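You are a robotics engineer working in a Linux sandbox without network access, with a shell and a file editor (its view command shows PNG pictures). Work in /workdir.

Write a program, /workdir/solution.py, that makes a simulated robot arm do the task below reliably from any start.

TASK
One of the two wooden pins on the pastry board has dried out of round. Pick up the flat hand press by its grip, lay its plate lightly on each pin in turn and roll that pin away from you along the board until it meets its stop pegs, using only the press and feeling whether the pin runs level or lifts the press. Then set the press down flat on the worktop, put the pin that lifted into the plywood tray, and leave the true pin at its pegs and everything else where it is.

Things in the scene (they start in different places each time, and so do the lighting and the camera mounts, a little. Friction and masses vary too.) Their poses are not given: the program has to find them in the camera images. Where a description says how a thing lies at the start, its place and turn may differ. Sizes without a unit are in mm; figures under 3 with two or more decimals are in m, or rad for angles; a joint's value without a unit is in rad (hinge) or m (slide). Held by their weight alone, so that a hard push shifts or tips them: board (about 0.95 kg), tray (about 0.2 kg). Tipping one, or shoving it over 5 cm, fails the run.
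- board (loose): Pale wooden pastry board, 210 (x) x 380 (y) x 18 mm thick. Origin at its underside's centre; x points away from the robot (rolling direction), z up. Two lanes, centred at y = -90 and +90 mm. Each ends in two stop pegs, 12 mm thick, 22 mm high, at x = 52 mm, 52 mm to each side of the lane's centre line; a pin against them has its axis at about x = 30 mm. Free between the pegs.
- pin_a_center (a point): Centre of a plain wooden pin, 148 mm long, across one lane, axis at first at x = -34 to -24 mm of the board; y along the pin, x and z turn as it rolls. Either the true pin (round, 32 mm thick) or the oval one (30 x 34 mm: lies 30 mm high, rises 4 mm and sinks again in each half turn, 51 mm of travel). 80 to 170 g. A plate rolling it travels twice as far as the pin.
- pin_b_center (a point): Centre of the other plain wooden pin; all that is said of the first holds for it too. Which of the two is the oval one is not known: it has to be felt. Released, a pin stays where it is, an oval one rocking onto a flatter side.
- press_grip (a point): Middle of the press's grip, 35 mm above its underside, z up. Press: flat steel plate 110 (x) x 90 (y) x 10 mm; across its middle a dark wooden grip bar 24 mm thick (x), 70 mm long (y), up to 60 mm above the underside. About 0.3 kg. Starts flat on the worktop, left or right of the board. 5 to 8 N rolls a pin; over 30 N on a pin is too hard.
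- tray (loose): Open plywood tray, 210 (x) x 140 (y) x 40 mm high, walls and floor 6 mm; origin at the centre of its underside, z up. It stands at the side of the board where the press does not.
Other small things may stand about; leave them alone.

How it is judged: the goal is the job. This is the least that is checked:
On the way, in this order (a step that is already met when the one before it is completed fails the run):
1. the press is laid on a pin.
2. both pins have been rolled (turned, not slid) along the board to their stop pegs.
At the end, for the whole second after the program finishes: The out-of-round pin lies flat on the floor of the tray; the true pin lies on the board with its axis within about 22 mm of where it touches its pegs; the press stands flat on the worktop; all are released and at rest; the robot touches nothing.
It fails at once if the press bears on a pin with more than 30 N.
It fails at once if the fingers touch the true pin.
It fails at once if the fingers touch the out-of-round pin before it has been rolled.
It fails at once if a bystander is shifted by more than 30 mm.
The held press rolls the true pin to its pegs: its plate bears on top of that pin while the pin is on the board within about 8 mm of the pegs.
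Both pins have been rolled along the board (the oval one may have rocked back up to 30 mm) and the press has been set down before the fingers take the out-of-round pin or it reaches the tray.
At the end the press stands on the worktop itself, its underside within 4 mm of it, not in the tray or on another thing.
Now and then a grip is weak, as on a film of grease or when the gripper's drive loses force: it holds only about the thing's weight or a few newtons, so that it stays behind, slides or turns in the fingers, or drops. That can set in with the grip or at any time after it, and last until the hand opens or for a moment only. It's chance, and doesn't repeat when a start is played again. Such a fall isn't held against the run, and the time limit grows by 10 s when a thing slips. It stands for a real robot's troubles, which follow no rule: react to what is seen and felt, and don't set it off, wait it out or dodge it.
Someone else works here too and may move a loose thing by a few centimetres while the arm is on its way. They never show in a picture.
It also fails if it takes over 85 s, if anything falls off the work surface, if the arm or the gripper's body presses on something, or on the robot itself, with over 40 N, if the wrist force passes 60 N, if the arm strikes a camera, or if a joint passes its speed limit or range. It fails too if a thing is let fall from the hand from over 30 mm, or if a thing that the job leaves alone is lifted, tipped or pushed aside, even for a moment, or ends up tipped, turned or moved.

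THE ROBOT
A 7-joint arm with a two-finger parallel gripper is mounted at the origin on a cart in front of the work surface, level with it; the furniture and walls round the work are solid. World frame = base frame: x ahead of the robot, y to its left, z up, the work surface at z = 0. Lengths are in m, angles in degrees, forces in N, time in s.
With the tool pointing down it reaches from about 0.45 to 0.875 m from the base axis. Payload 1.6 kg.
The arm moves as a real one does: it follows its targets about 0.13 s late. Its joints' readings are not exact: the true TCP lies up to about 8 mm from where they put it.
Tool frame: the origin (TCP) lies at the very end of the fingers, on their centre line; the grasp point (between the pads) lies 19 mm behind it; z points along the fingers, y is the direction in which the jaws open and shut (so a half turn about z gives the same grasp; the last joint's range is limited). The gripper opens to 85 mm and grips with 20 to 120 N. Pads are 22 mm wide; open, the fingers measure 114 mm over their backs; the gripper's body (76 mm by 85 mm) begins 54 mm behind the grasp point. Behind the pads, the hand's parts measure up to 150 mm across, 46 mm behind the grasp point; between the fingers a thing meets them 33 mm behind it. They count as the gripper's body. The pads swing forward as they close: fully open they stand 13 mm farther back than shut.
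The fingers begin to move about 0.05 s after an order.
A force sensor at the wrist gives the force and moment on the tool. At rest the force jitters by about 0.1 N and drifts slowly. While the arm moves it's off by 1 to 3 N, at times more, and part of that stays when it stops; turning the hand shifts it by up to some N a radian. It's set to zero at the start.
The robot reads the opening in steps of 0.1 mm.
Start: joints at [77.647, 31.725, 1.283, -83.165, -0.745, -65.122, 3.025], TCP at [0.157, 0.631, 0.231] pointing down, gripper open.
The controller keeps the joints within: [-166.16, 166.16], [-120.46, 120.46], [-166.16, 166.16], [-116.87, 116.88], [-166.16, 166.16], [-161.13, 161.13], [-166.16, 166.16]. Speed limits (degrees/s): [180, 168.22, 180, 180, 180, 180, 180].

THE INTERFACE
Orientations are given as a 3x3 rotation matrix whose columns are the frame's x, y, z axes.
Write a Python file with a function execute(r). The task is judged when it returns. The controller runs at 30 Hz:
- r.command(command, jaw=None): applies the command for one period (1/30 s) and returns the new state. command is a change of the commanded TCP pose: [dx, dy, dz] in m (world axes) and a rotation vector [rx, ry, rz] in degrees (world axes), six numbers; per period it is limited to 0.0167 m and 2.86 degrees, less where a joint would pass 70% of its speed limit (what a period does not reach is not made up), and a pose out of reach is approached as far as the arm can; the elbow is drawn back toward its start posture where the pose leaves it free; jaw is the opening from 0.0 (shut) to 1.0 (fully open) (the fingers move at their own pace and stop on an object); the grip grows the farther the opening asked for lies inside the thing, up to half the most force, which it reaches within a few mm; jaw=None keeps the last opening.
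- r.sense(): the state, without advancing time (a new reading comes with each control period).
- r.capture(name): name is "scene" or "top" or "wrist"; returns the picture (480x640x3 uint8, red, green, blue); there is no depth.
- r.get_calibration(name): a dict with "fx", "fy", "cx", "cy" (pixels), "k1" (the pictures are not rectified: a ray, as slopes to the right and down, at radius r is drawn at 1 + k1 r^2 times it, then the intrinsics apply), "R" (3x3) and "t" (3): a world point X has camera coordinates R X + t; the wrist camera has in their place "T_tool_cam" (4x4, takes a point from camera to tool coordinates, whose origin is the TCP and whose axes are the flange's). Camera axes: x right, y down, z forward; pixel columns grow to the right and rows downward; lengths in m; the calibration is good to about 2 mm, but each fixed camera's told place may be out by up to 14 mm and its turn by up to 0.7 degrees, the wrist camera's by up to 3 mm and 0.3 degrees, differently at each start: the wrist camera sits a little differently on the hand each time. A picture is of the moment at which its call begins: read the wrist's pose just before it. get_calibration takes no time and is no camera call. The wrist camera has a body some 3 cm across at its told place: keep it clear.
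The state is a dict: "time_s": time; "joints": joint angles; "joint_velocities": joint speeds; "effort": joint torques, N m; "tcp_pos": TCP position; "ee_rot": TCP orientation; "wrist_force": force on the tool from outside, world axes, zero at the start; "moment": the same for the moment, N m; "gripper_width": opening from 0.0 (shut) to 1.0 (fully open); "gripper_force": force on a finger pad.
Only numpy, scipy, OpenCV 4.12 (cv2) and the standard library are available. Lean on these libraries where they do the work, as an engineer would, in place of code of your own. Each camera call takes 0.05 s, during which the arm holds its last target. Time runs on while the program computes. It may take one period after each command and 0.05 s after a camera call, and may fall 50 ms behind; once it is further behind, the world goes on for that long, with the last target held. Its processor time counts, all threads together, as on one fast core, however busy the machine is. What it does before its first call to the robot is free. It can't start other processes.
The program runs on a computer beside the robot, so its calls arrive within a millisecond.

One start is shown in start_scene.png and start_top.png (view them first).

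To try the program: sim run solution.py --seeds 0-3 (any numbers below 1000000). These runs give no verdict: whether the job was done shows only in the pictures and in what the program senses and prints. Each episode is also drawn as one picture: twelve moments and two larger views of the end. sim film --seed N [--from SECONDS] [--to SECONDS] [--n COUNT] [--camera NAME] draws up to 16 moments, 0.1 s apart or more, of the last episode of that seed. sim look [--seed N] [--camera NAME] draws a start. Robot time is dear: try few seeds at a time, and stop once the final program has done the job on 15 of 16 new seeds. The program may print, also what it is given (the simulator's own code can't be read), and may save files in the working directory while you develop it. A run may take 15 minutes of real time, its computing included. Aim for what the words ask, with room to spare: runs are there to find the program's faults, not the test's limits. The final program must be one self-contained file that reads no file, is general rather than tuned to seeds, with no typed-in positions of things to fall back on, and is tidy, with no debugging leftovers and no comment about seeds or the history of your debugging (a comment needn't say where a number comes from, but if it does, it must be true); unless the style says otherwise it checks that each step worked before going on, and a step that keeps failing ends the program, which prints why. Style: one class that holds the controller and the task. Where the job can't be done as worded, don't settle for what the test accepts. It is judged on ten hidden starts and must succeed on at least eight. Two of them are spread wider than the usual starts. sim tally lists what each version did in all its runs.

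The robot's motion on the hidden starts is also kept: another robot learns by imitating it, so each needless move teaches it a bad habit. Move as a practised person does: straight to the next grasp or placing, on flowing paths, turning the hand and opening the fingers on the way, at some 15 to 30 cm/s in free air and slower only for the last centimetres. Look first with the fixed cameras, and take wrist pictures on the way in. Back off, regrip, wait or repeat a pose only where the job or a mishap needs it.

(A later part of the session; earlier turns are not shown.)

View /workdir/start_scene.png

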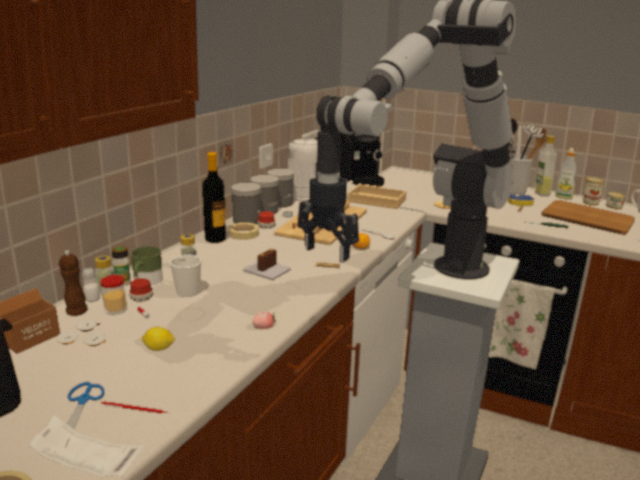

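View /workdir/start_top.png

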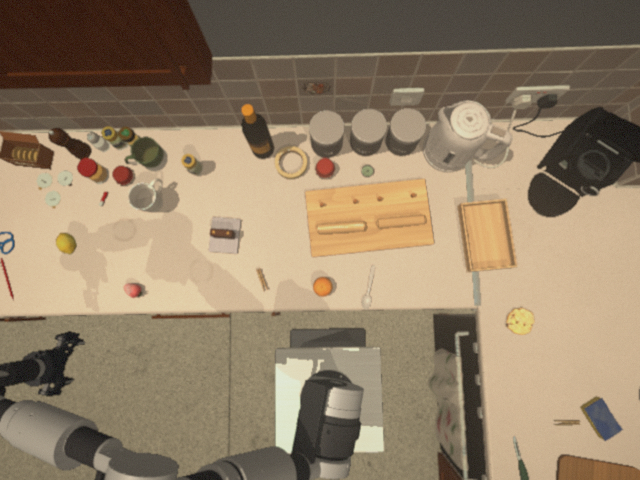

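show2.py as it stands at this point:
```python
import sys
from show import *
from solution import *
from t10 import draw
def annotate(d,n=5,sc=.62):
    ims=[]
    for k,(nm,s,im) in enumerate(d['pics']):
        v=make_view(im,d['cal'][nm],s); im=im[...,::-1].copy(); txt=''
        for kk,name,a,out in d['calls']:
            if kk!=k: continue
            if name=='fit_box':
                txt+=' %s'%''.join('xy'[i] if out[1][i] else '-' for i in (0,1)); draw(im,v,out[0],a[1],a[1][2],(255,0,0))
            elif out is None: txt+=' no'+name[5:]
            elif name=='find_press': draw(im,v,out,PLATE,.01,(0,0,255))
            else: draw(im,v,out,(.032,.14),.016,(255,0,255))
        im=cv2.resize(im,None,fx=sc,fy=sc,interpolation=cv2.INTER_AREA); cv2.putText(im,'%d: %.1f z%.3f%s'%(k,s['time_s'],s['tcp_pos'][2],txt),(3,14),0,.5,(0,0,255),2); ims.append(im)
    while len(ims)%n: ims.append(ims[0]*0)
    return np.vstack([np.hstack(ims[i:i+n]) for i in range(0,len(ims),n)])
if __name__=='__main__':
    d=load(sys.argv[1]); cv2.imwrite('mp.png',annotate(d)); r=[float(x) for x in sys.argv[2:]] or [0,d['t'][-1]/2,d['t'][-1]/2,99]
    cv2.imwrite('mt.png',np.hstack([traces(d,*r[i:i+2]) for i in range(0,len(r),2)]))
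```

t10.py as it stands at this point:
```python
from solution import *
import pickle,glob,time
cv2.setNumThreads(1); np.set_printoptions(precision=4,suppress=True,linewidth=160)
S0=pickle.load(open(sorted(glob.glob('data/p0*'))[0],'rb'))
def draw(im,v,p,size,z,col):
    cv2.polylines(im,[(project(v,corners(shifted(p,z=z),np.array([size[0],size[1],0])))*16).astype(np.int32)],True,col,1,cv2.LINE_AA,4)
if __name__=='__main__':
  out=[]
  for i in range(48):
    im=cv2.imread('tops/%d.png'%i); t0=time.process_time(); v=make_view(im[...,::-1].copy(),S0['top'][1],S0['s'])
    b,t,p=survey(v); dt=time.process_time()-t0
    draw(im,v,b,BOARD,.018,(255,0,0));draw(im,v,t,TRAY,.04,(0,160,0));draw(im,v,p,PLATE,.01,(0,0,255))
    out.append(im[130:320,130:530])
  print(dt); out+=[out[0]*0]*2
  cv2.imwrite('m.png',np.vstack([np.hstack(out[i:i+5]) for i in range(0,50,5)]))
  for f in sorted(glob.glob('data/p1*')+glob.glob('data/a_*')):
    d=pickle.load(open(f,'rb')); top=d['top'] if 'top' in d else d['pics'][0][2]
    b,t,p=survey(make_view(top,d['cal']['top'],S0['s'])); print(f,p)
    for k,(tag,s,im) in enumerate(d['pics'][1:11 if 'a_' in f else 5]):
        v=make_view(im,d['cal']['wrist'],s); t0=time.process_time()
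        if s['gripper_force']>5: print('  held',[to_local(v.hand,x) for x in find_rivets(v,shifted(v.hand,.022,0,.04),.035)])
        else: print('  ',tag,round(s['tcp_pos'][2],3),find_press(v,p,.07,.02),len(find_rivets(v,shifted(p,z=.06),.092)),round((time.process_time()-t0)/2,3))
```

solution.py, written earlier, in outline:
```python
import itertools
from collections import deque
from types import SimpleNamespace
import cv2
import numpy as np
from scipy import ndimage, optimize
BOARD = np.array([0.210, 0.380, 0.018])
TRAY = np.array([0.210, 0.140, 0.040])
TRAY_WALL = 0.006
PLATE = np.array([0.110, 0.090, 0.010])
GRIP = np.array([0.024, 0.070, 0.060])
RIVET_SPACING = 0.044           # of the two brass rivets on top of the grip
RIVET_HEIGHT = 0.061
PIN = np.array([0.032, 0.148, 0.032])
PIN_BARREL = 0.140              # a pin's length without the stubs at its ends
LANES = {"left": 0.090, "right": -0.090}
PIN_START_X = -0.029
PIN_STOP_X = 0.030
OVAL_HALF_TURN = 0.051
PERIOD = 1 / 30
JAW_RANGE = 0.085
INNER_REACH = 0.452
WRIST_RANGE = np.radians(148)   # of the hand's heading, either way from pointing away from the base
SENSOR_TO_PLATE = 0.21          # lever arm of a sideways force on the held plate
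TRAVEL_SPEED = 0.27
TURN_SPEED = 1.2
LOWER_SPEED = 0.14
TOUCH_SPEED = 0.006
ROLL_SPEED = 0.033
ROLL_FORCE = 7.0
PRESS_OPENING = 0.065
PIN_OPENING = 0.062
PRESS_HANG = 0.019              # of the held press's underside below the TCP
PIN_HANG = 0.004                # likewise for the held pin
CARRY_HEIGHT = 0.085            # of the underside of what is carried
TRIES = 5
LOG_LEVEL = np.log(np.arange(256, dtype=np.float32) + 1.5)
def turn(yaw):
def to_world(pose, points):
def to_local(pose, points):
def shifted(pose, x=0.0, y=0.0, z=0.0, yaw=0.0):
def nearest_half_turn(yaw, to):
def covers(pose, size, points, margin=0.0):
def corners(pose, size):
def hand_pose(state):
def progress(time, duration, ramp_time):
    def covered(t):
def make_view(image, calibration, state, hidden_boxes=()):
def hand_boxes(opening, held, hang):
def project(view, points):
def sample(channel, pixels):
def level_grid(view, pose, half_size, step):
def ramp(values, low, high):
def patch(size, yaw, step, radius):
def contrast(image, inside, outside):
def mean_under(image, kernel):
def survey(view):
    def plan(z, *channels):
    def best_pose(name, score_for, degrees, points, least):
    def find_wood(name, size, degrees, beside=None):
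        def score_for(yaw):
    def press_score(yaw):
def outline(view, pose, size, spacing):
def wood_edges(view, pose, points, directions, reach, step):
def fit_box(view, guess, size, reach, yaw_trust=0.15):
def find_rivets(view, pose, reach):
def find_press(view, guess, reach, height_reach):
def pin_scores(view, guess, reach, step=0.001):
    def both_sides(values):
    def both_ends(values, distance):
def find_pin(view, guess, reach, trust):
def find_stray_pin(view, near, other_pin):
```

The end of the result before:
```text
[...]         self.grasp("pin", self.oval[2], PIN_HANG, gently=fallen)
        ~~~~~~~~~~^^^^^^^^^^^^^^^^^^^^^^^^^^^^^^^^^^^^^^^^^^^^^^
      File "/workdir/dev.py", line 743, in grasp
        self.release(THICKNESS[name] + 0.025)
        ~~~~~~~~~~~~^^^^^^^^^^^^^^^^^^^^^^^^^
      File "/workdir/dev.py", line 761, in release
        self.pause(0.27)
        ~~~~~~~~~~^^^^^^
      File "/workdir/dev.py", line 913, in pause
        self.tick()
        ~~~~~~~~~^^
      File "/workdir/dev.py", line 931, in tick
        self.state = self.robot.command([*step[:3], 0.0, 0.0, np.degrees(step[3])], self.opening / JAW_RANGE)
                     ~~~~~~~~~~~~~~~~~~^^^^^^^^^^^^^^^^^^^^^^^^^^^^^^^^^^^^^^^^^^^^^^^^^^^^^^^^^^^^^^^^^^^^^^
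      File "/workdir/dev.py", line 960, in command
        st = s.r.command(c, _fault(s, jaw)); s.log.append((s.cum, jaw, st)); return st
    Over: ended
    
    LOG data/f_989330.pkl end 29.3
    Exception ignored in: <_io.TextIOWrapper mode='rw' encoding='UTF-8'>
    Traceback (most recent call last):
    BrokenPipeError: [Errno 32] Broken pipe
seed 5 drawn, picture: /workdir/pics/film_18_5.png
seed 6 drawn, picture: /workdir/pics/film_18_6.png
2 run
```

```bash
cd /workdir; python3 show2.py data/f_989330.pkl 11 19 19 30; cp mp.png mp1.png; cp mt.png mt1.png; python3 show2.py data/f_251797.pkl 13.5 31 31 47
```

View /workdir/mp1.png

View /workdir/mt1.png

View /workdir/mp.png

View /workdir/mt.png

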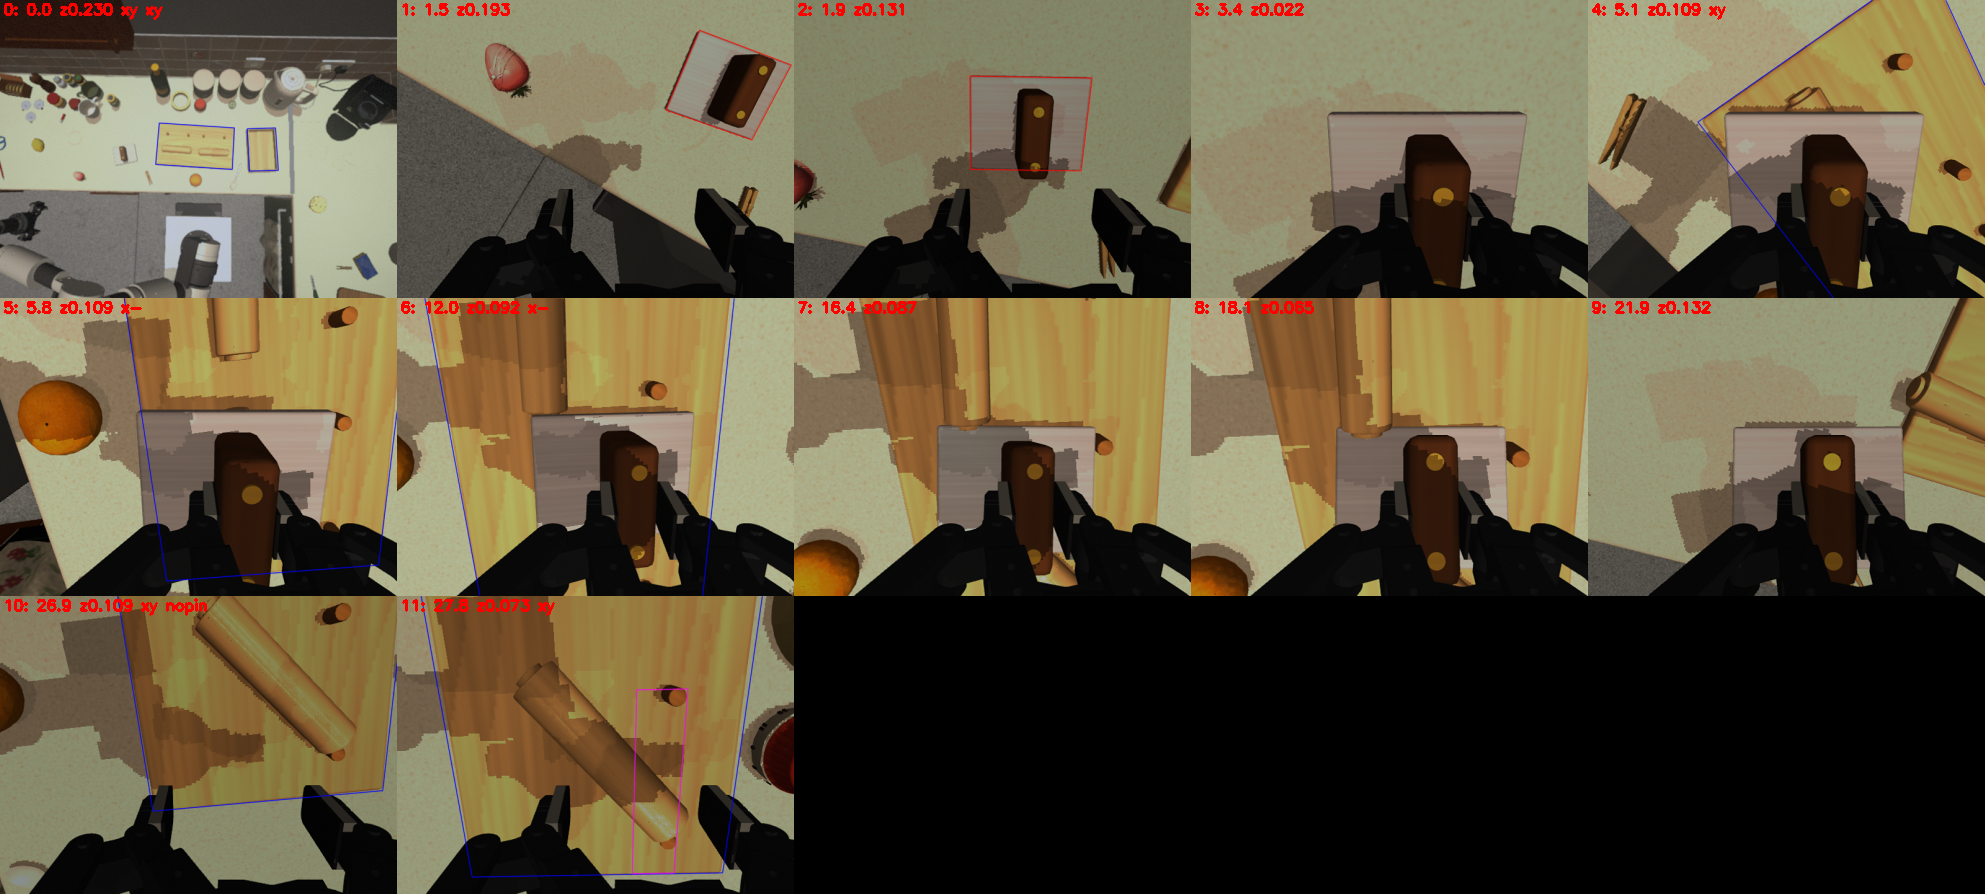

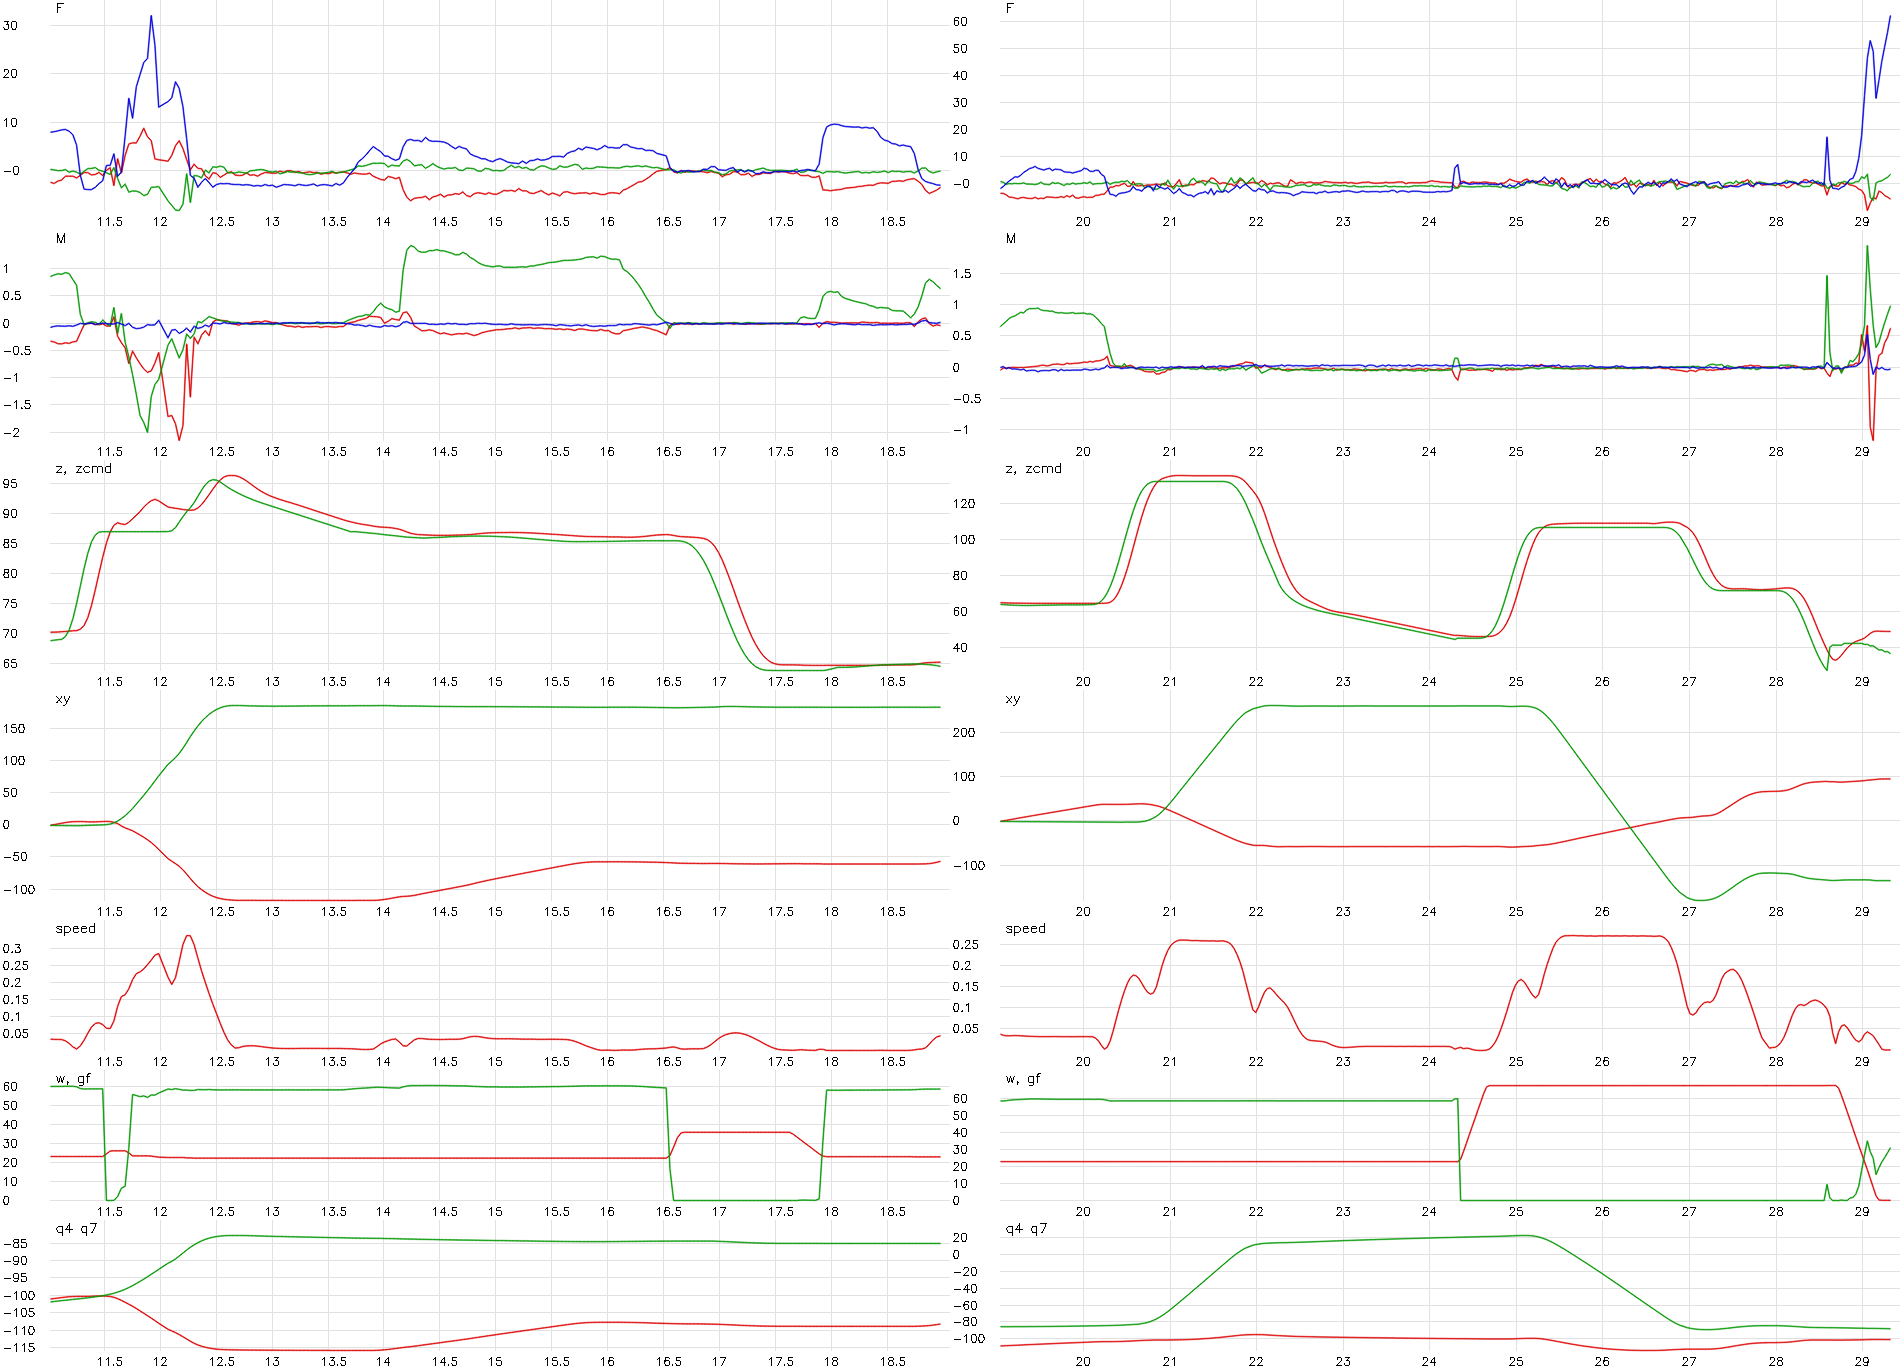

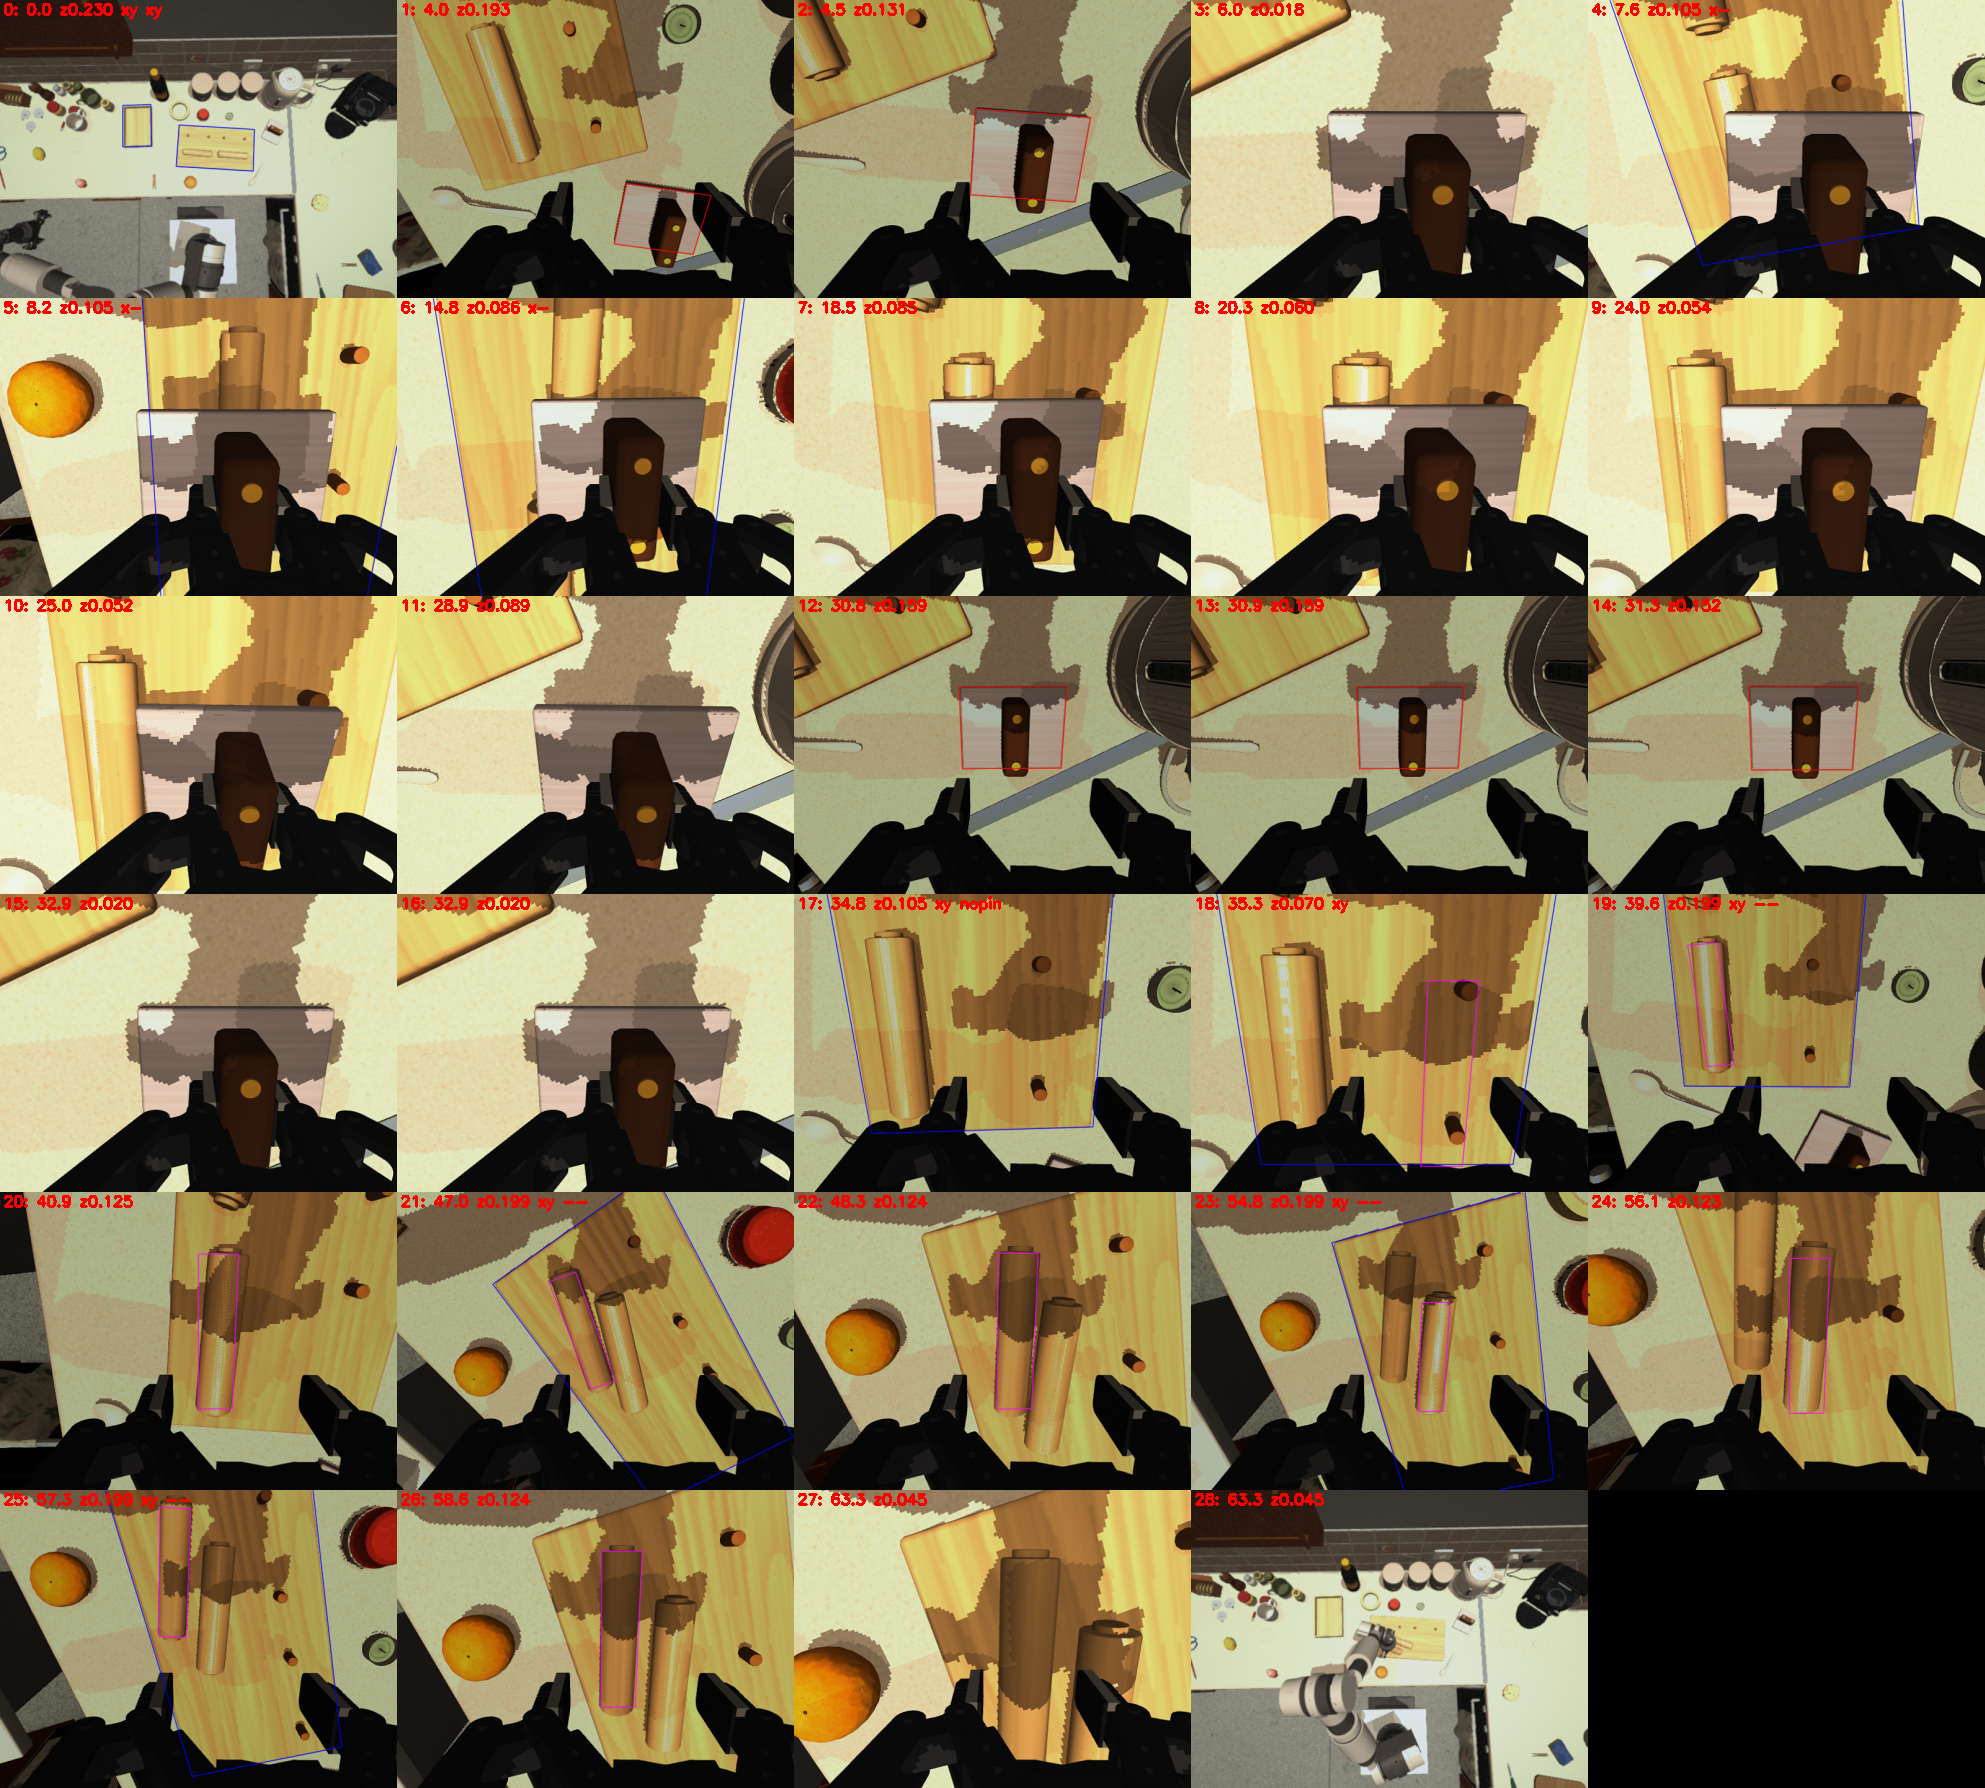

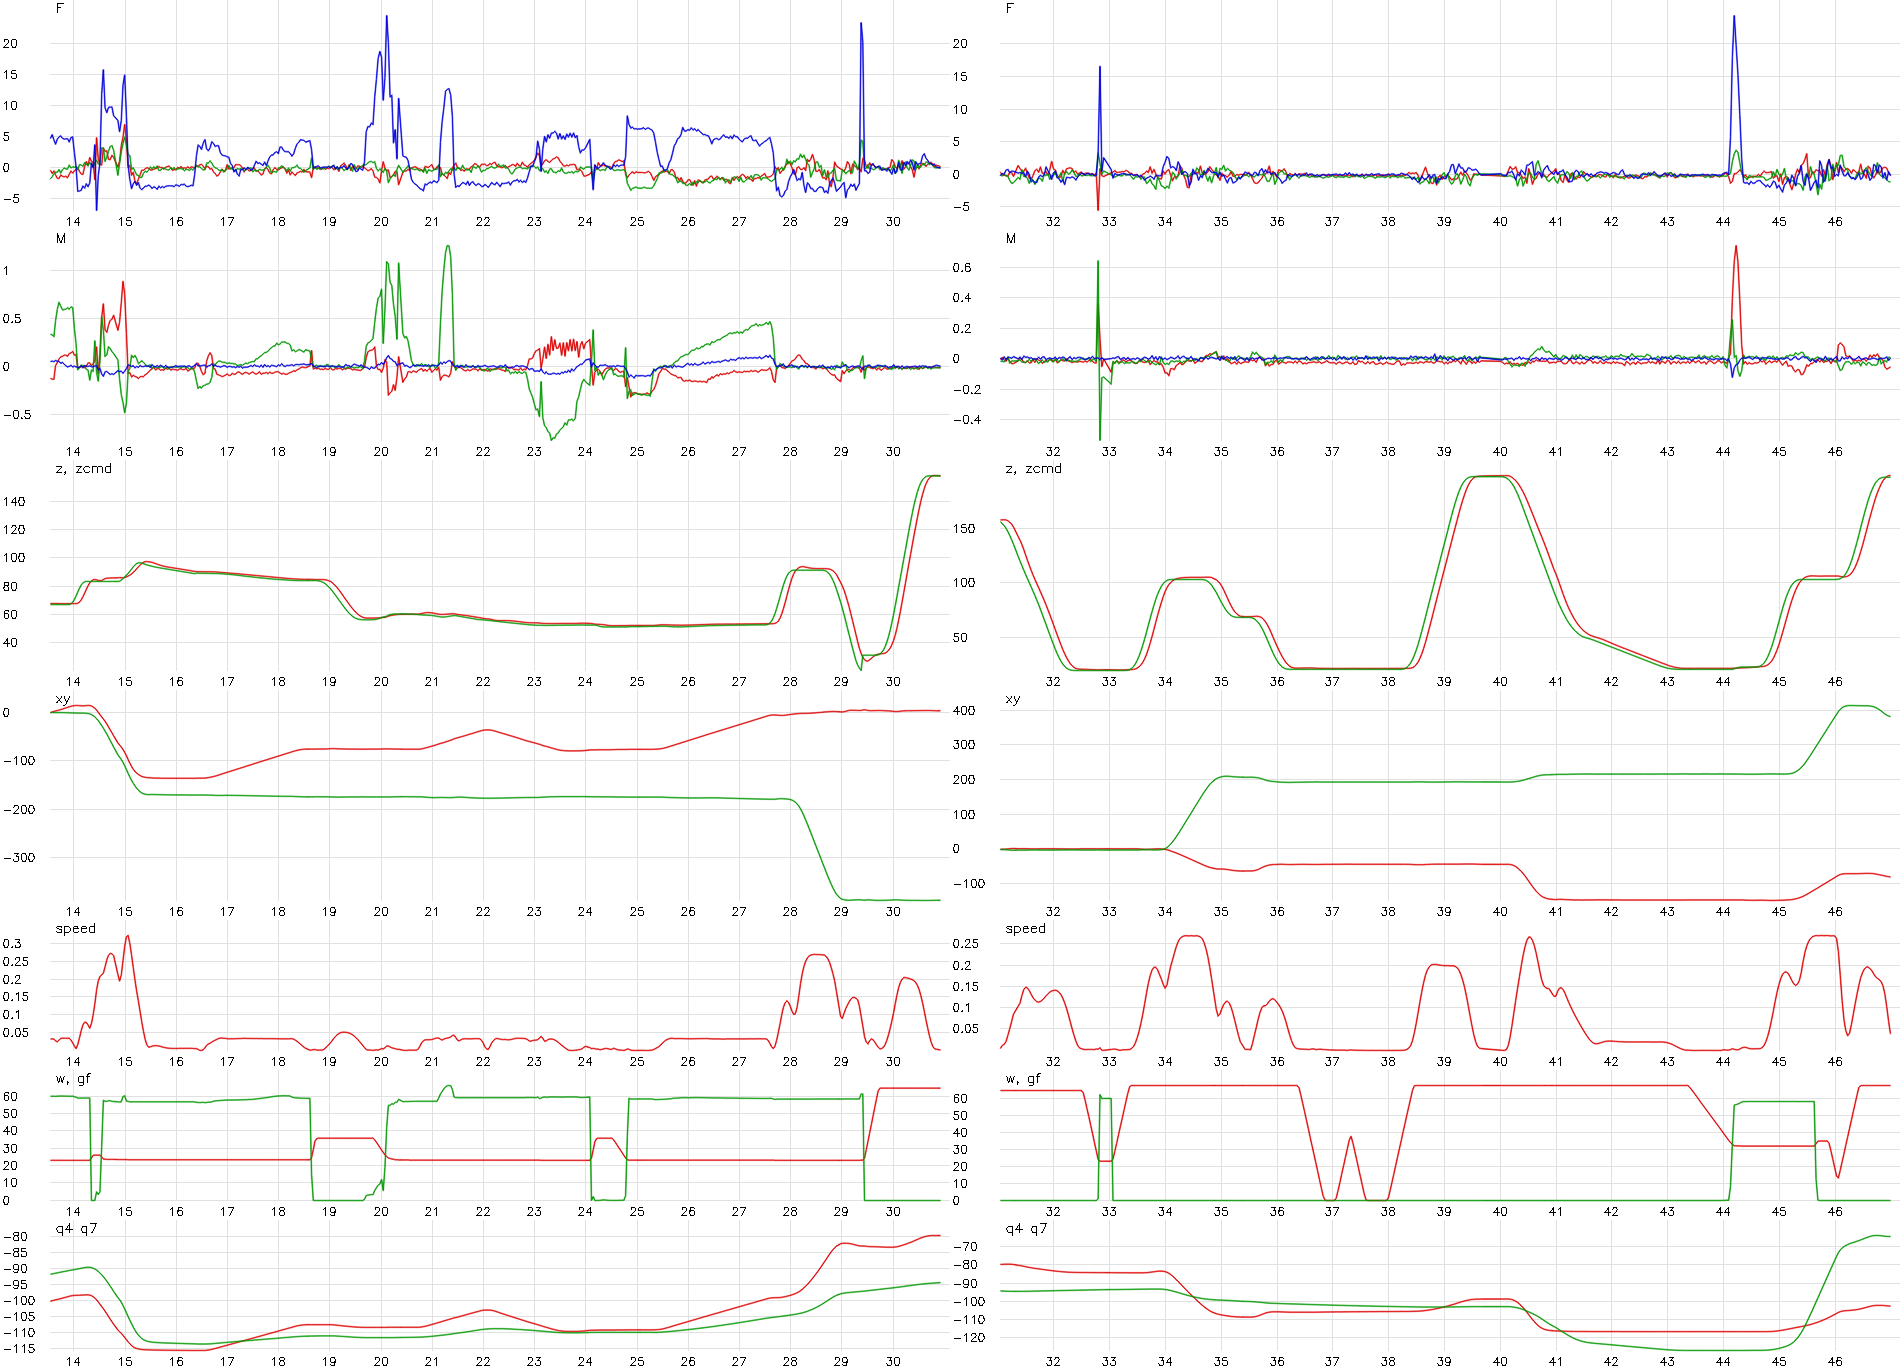

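```bash
cd /workdir; cat > t11.py <<'E'
import sys,glob,pickle,importlib
import solution as S
from solution import *
cv2.setNumThreads(1); np.set_printoptions(precision=3,suppress=True,linewidth=200)
# empty-hand pictures of the board: best score near each real pin, and best score anywhere else in the lanes
def cases():
    for f in sorted(glob.glob('data/[bcg-z]_*')+glob.glob('data/a_*')+glob.glob('data/p1*')):
        d=pickle.load(open(f,'rb')); top=d['top'] if 'top' in d else d['pics'][0][2]
        b=survey(make_view(top,d['cal']['top'],d['pics'][0][1]))[0]
        for k,(n,s,im) in enumerate(d['pics']):
            if n=='top' or s['gripper_force']>3 or not covers(b,BOARD,s['tcp_pos'],0.0) or s['tcp_pos'][2]>.16: continue
            v=make_view(im,d['cal']['wrist'],s,hand_boxes(s['gripper_width']*.085,None,0))
            B,seen=fit_box(v,b,BOARD,.06)
            if not seen[0]: continue
            lane=np.sign(to_local(B,s['tcp_pos'])[1])*.09
            yield f,k,im,d['cal']['wrist'],s,B,lane,(-.029 if 'p1' in f else .024)
C=list(cases()); pickle.dump(C,open('pincases.pkl','wb')); print(len(C))
E
python3 t11.py
cat > t12.py <<'E'
import pickle,sys
from solution import *
from t10 import draw
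C=pickle.load(open('pincases.pkl','rb')); tiles=[]; R=[]
for f,k,im,cal,s,B,lane,x in C:
    v=make_view(im,cal,s,hand_boxes(s['gripper_width']*.085,None,0)); g=shifted(B,0,lane,.018)
    sc,pts=pin_scores(v,g,(.075,.025)); L=to_local(B,pts); near=np.abs(L[...,0]-x)<.009; far=np.abs(L[...,0]-x)>.016; none=np.abs(L[...,0]-x)>.045
    i=np.unravel_index(np.where(near,sc,-9).argmax(),sc.shape); R.append([sc[i],sc[far].max(),sc[none].max()])
    j=np.unravel_index(sc.argmax(),sc.shape)
    im=im[...,::-1].copy(); draw(im,v,np.r_[pts[j][:2],g[2:]],(.032,.14),.016,(255,0,255))
    px,_=level_grid(v,shifted(g,z=.016),(.08,.11),.001); t=cv2.remap(im,px,None,1); cv2.putText(t,'%.2f %.2f %.2f'%tuple(R[-1]),(2,12),0,.45,(255,0,0),1); tiles.append(t)
R=np.array(R); print('true min/med',R[:,0].min(),np.median(R[:,0]),'margin sorted',np.sort(R[:,0]-R[:,1]).round(2),'none max',np.sort(R[:,2])[-5:])
while len(tiles)%8: tiles.append(tiles[0]*0)
cv2.imwrite('m.png',np.vstack([np.hstack(tiles[i:i+8]) for i in range(0,len(tiles),8)]))
E
python3 t12.py; python3 show2.py data/e_220031.pkl
```

View /workdir/m.png

View /workdir/mp.png

```text
36
true min/med 0.5655943 1.1769269 margin sorted [-0.28 -0.19 -0.08 -0.06  0.03  0.07  0.11  0.11  0.14  0.15  0.17  0.2   0.2   0.23  0.24  0.26  0.27  0.28  0.28  0.29  0.29  0.3   0.33  0.34  0.34  0.36
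  0.39  0.39  0.4   0.41  0.42  0.54  0.56  0.58  0.62  0.64] none max [0.8662 0.8766 0.9022 0.9502 1.025 ]
```

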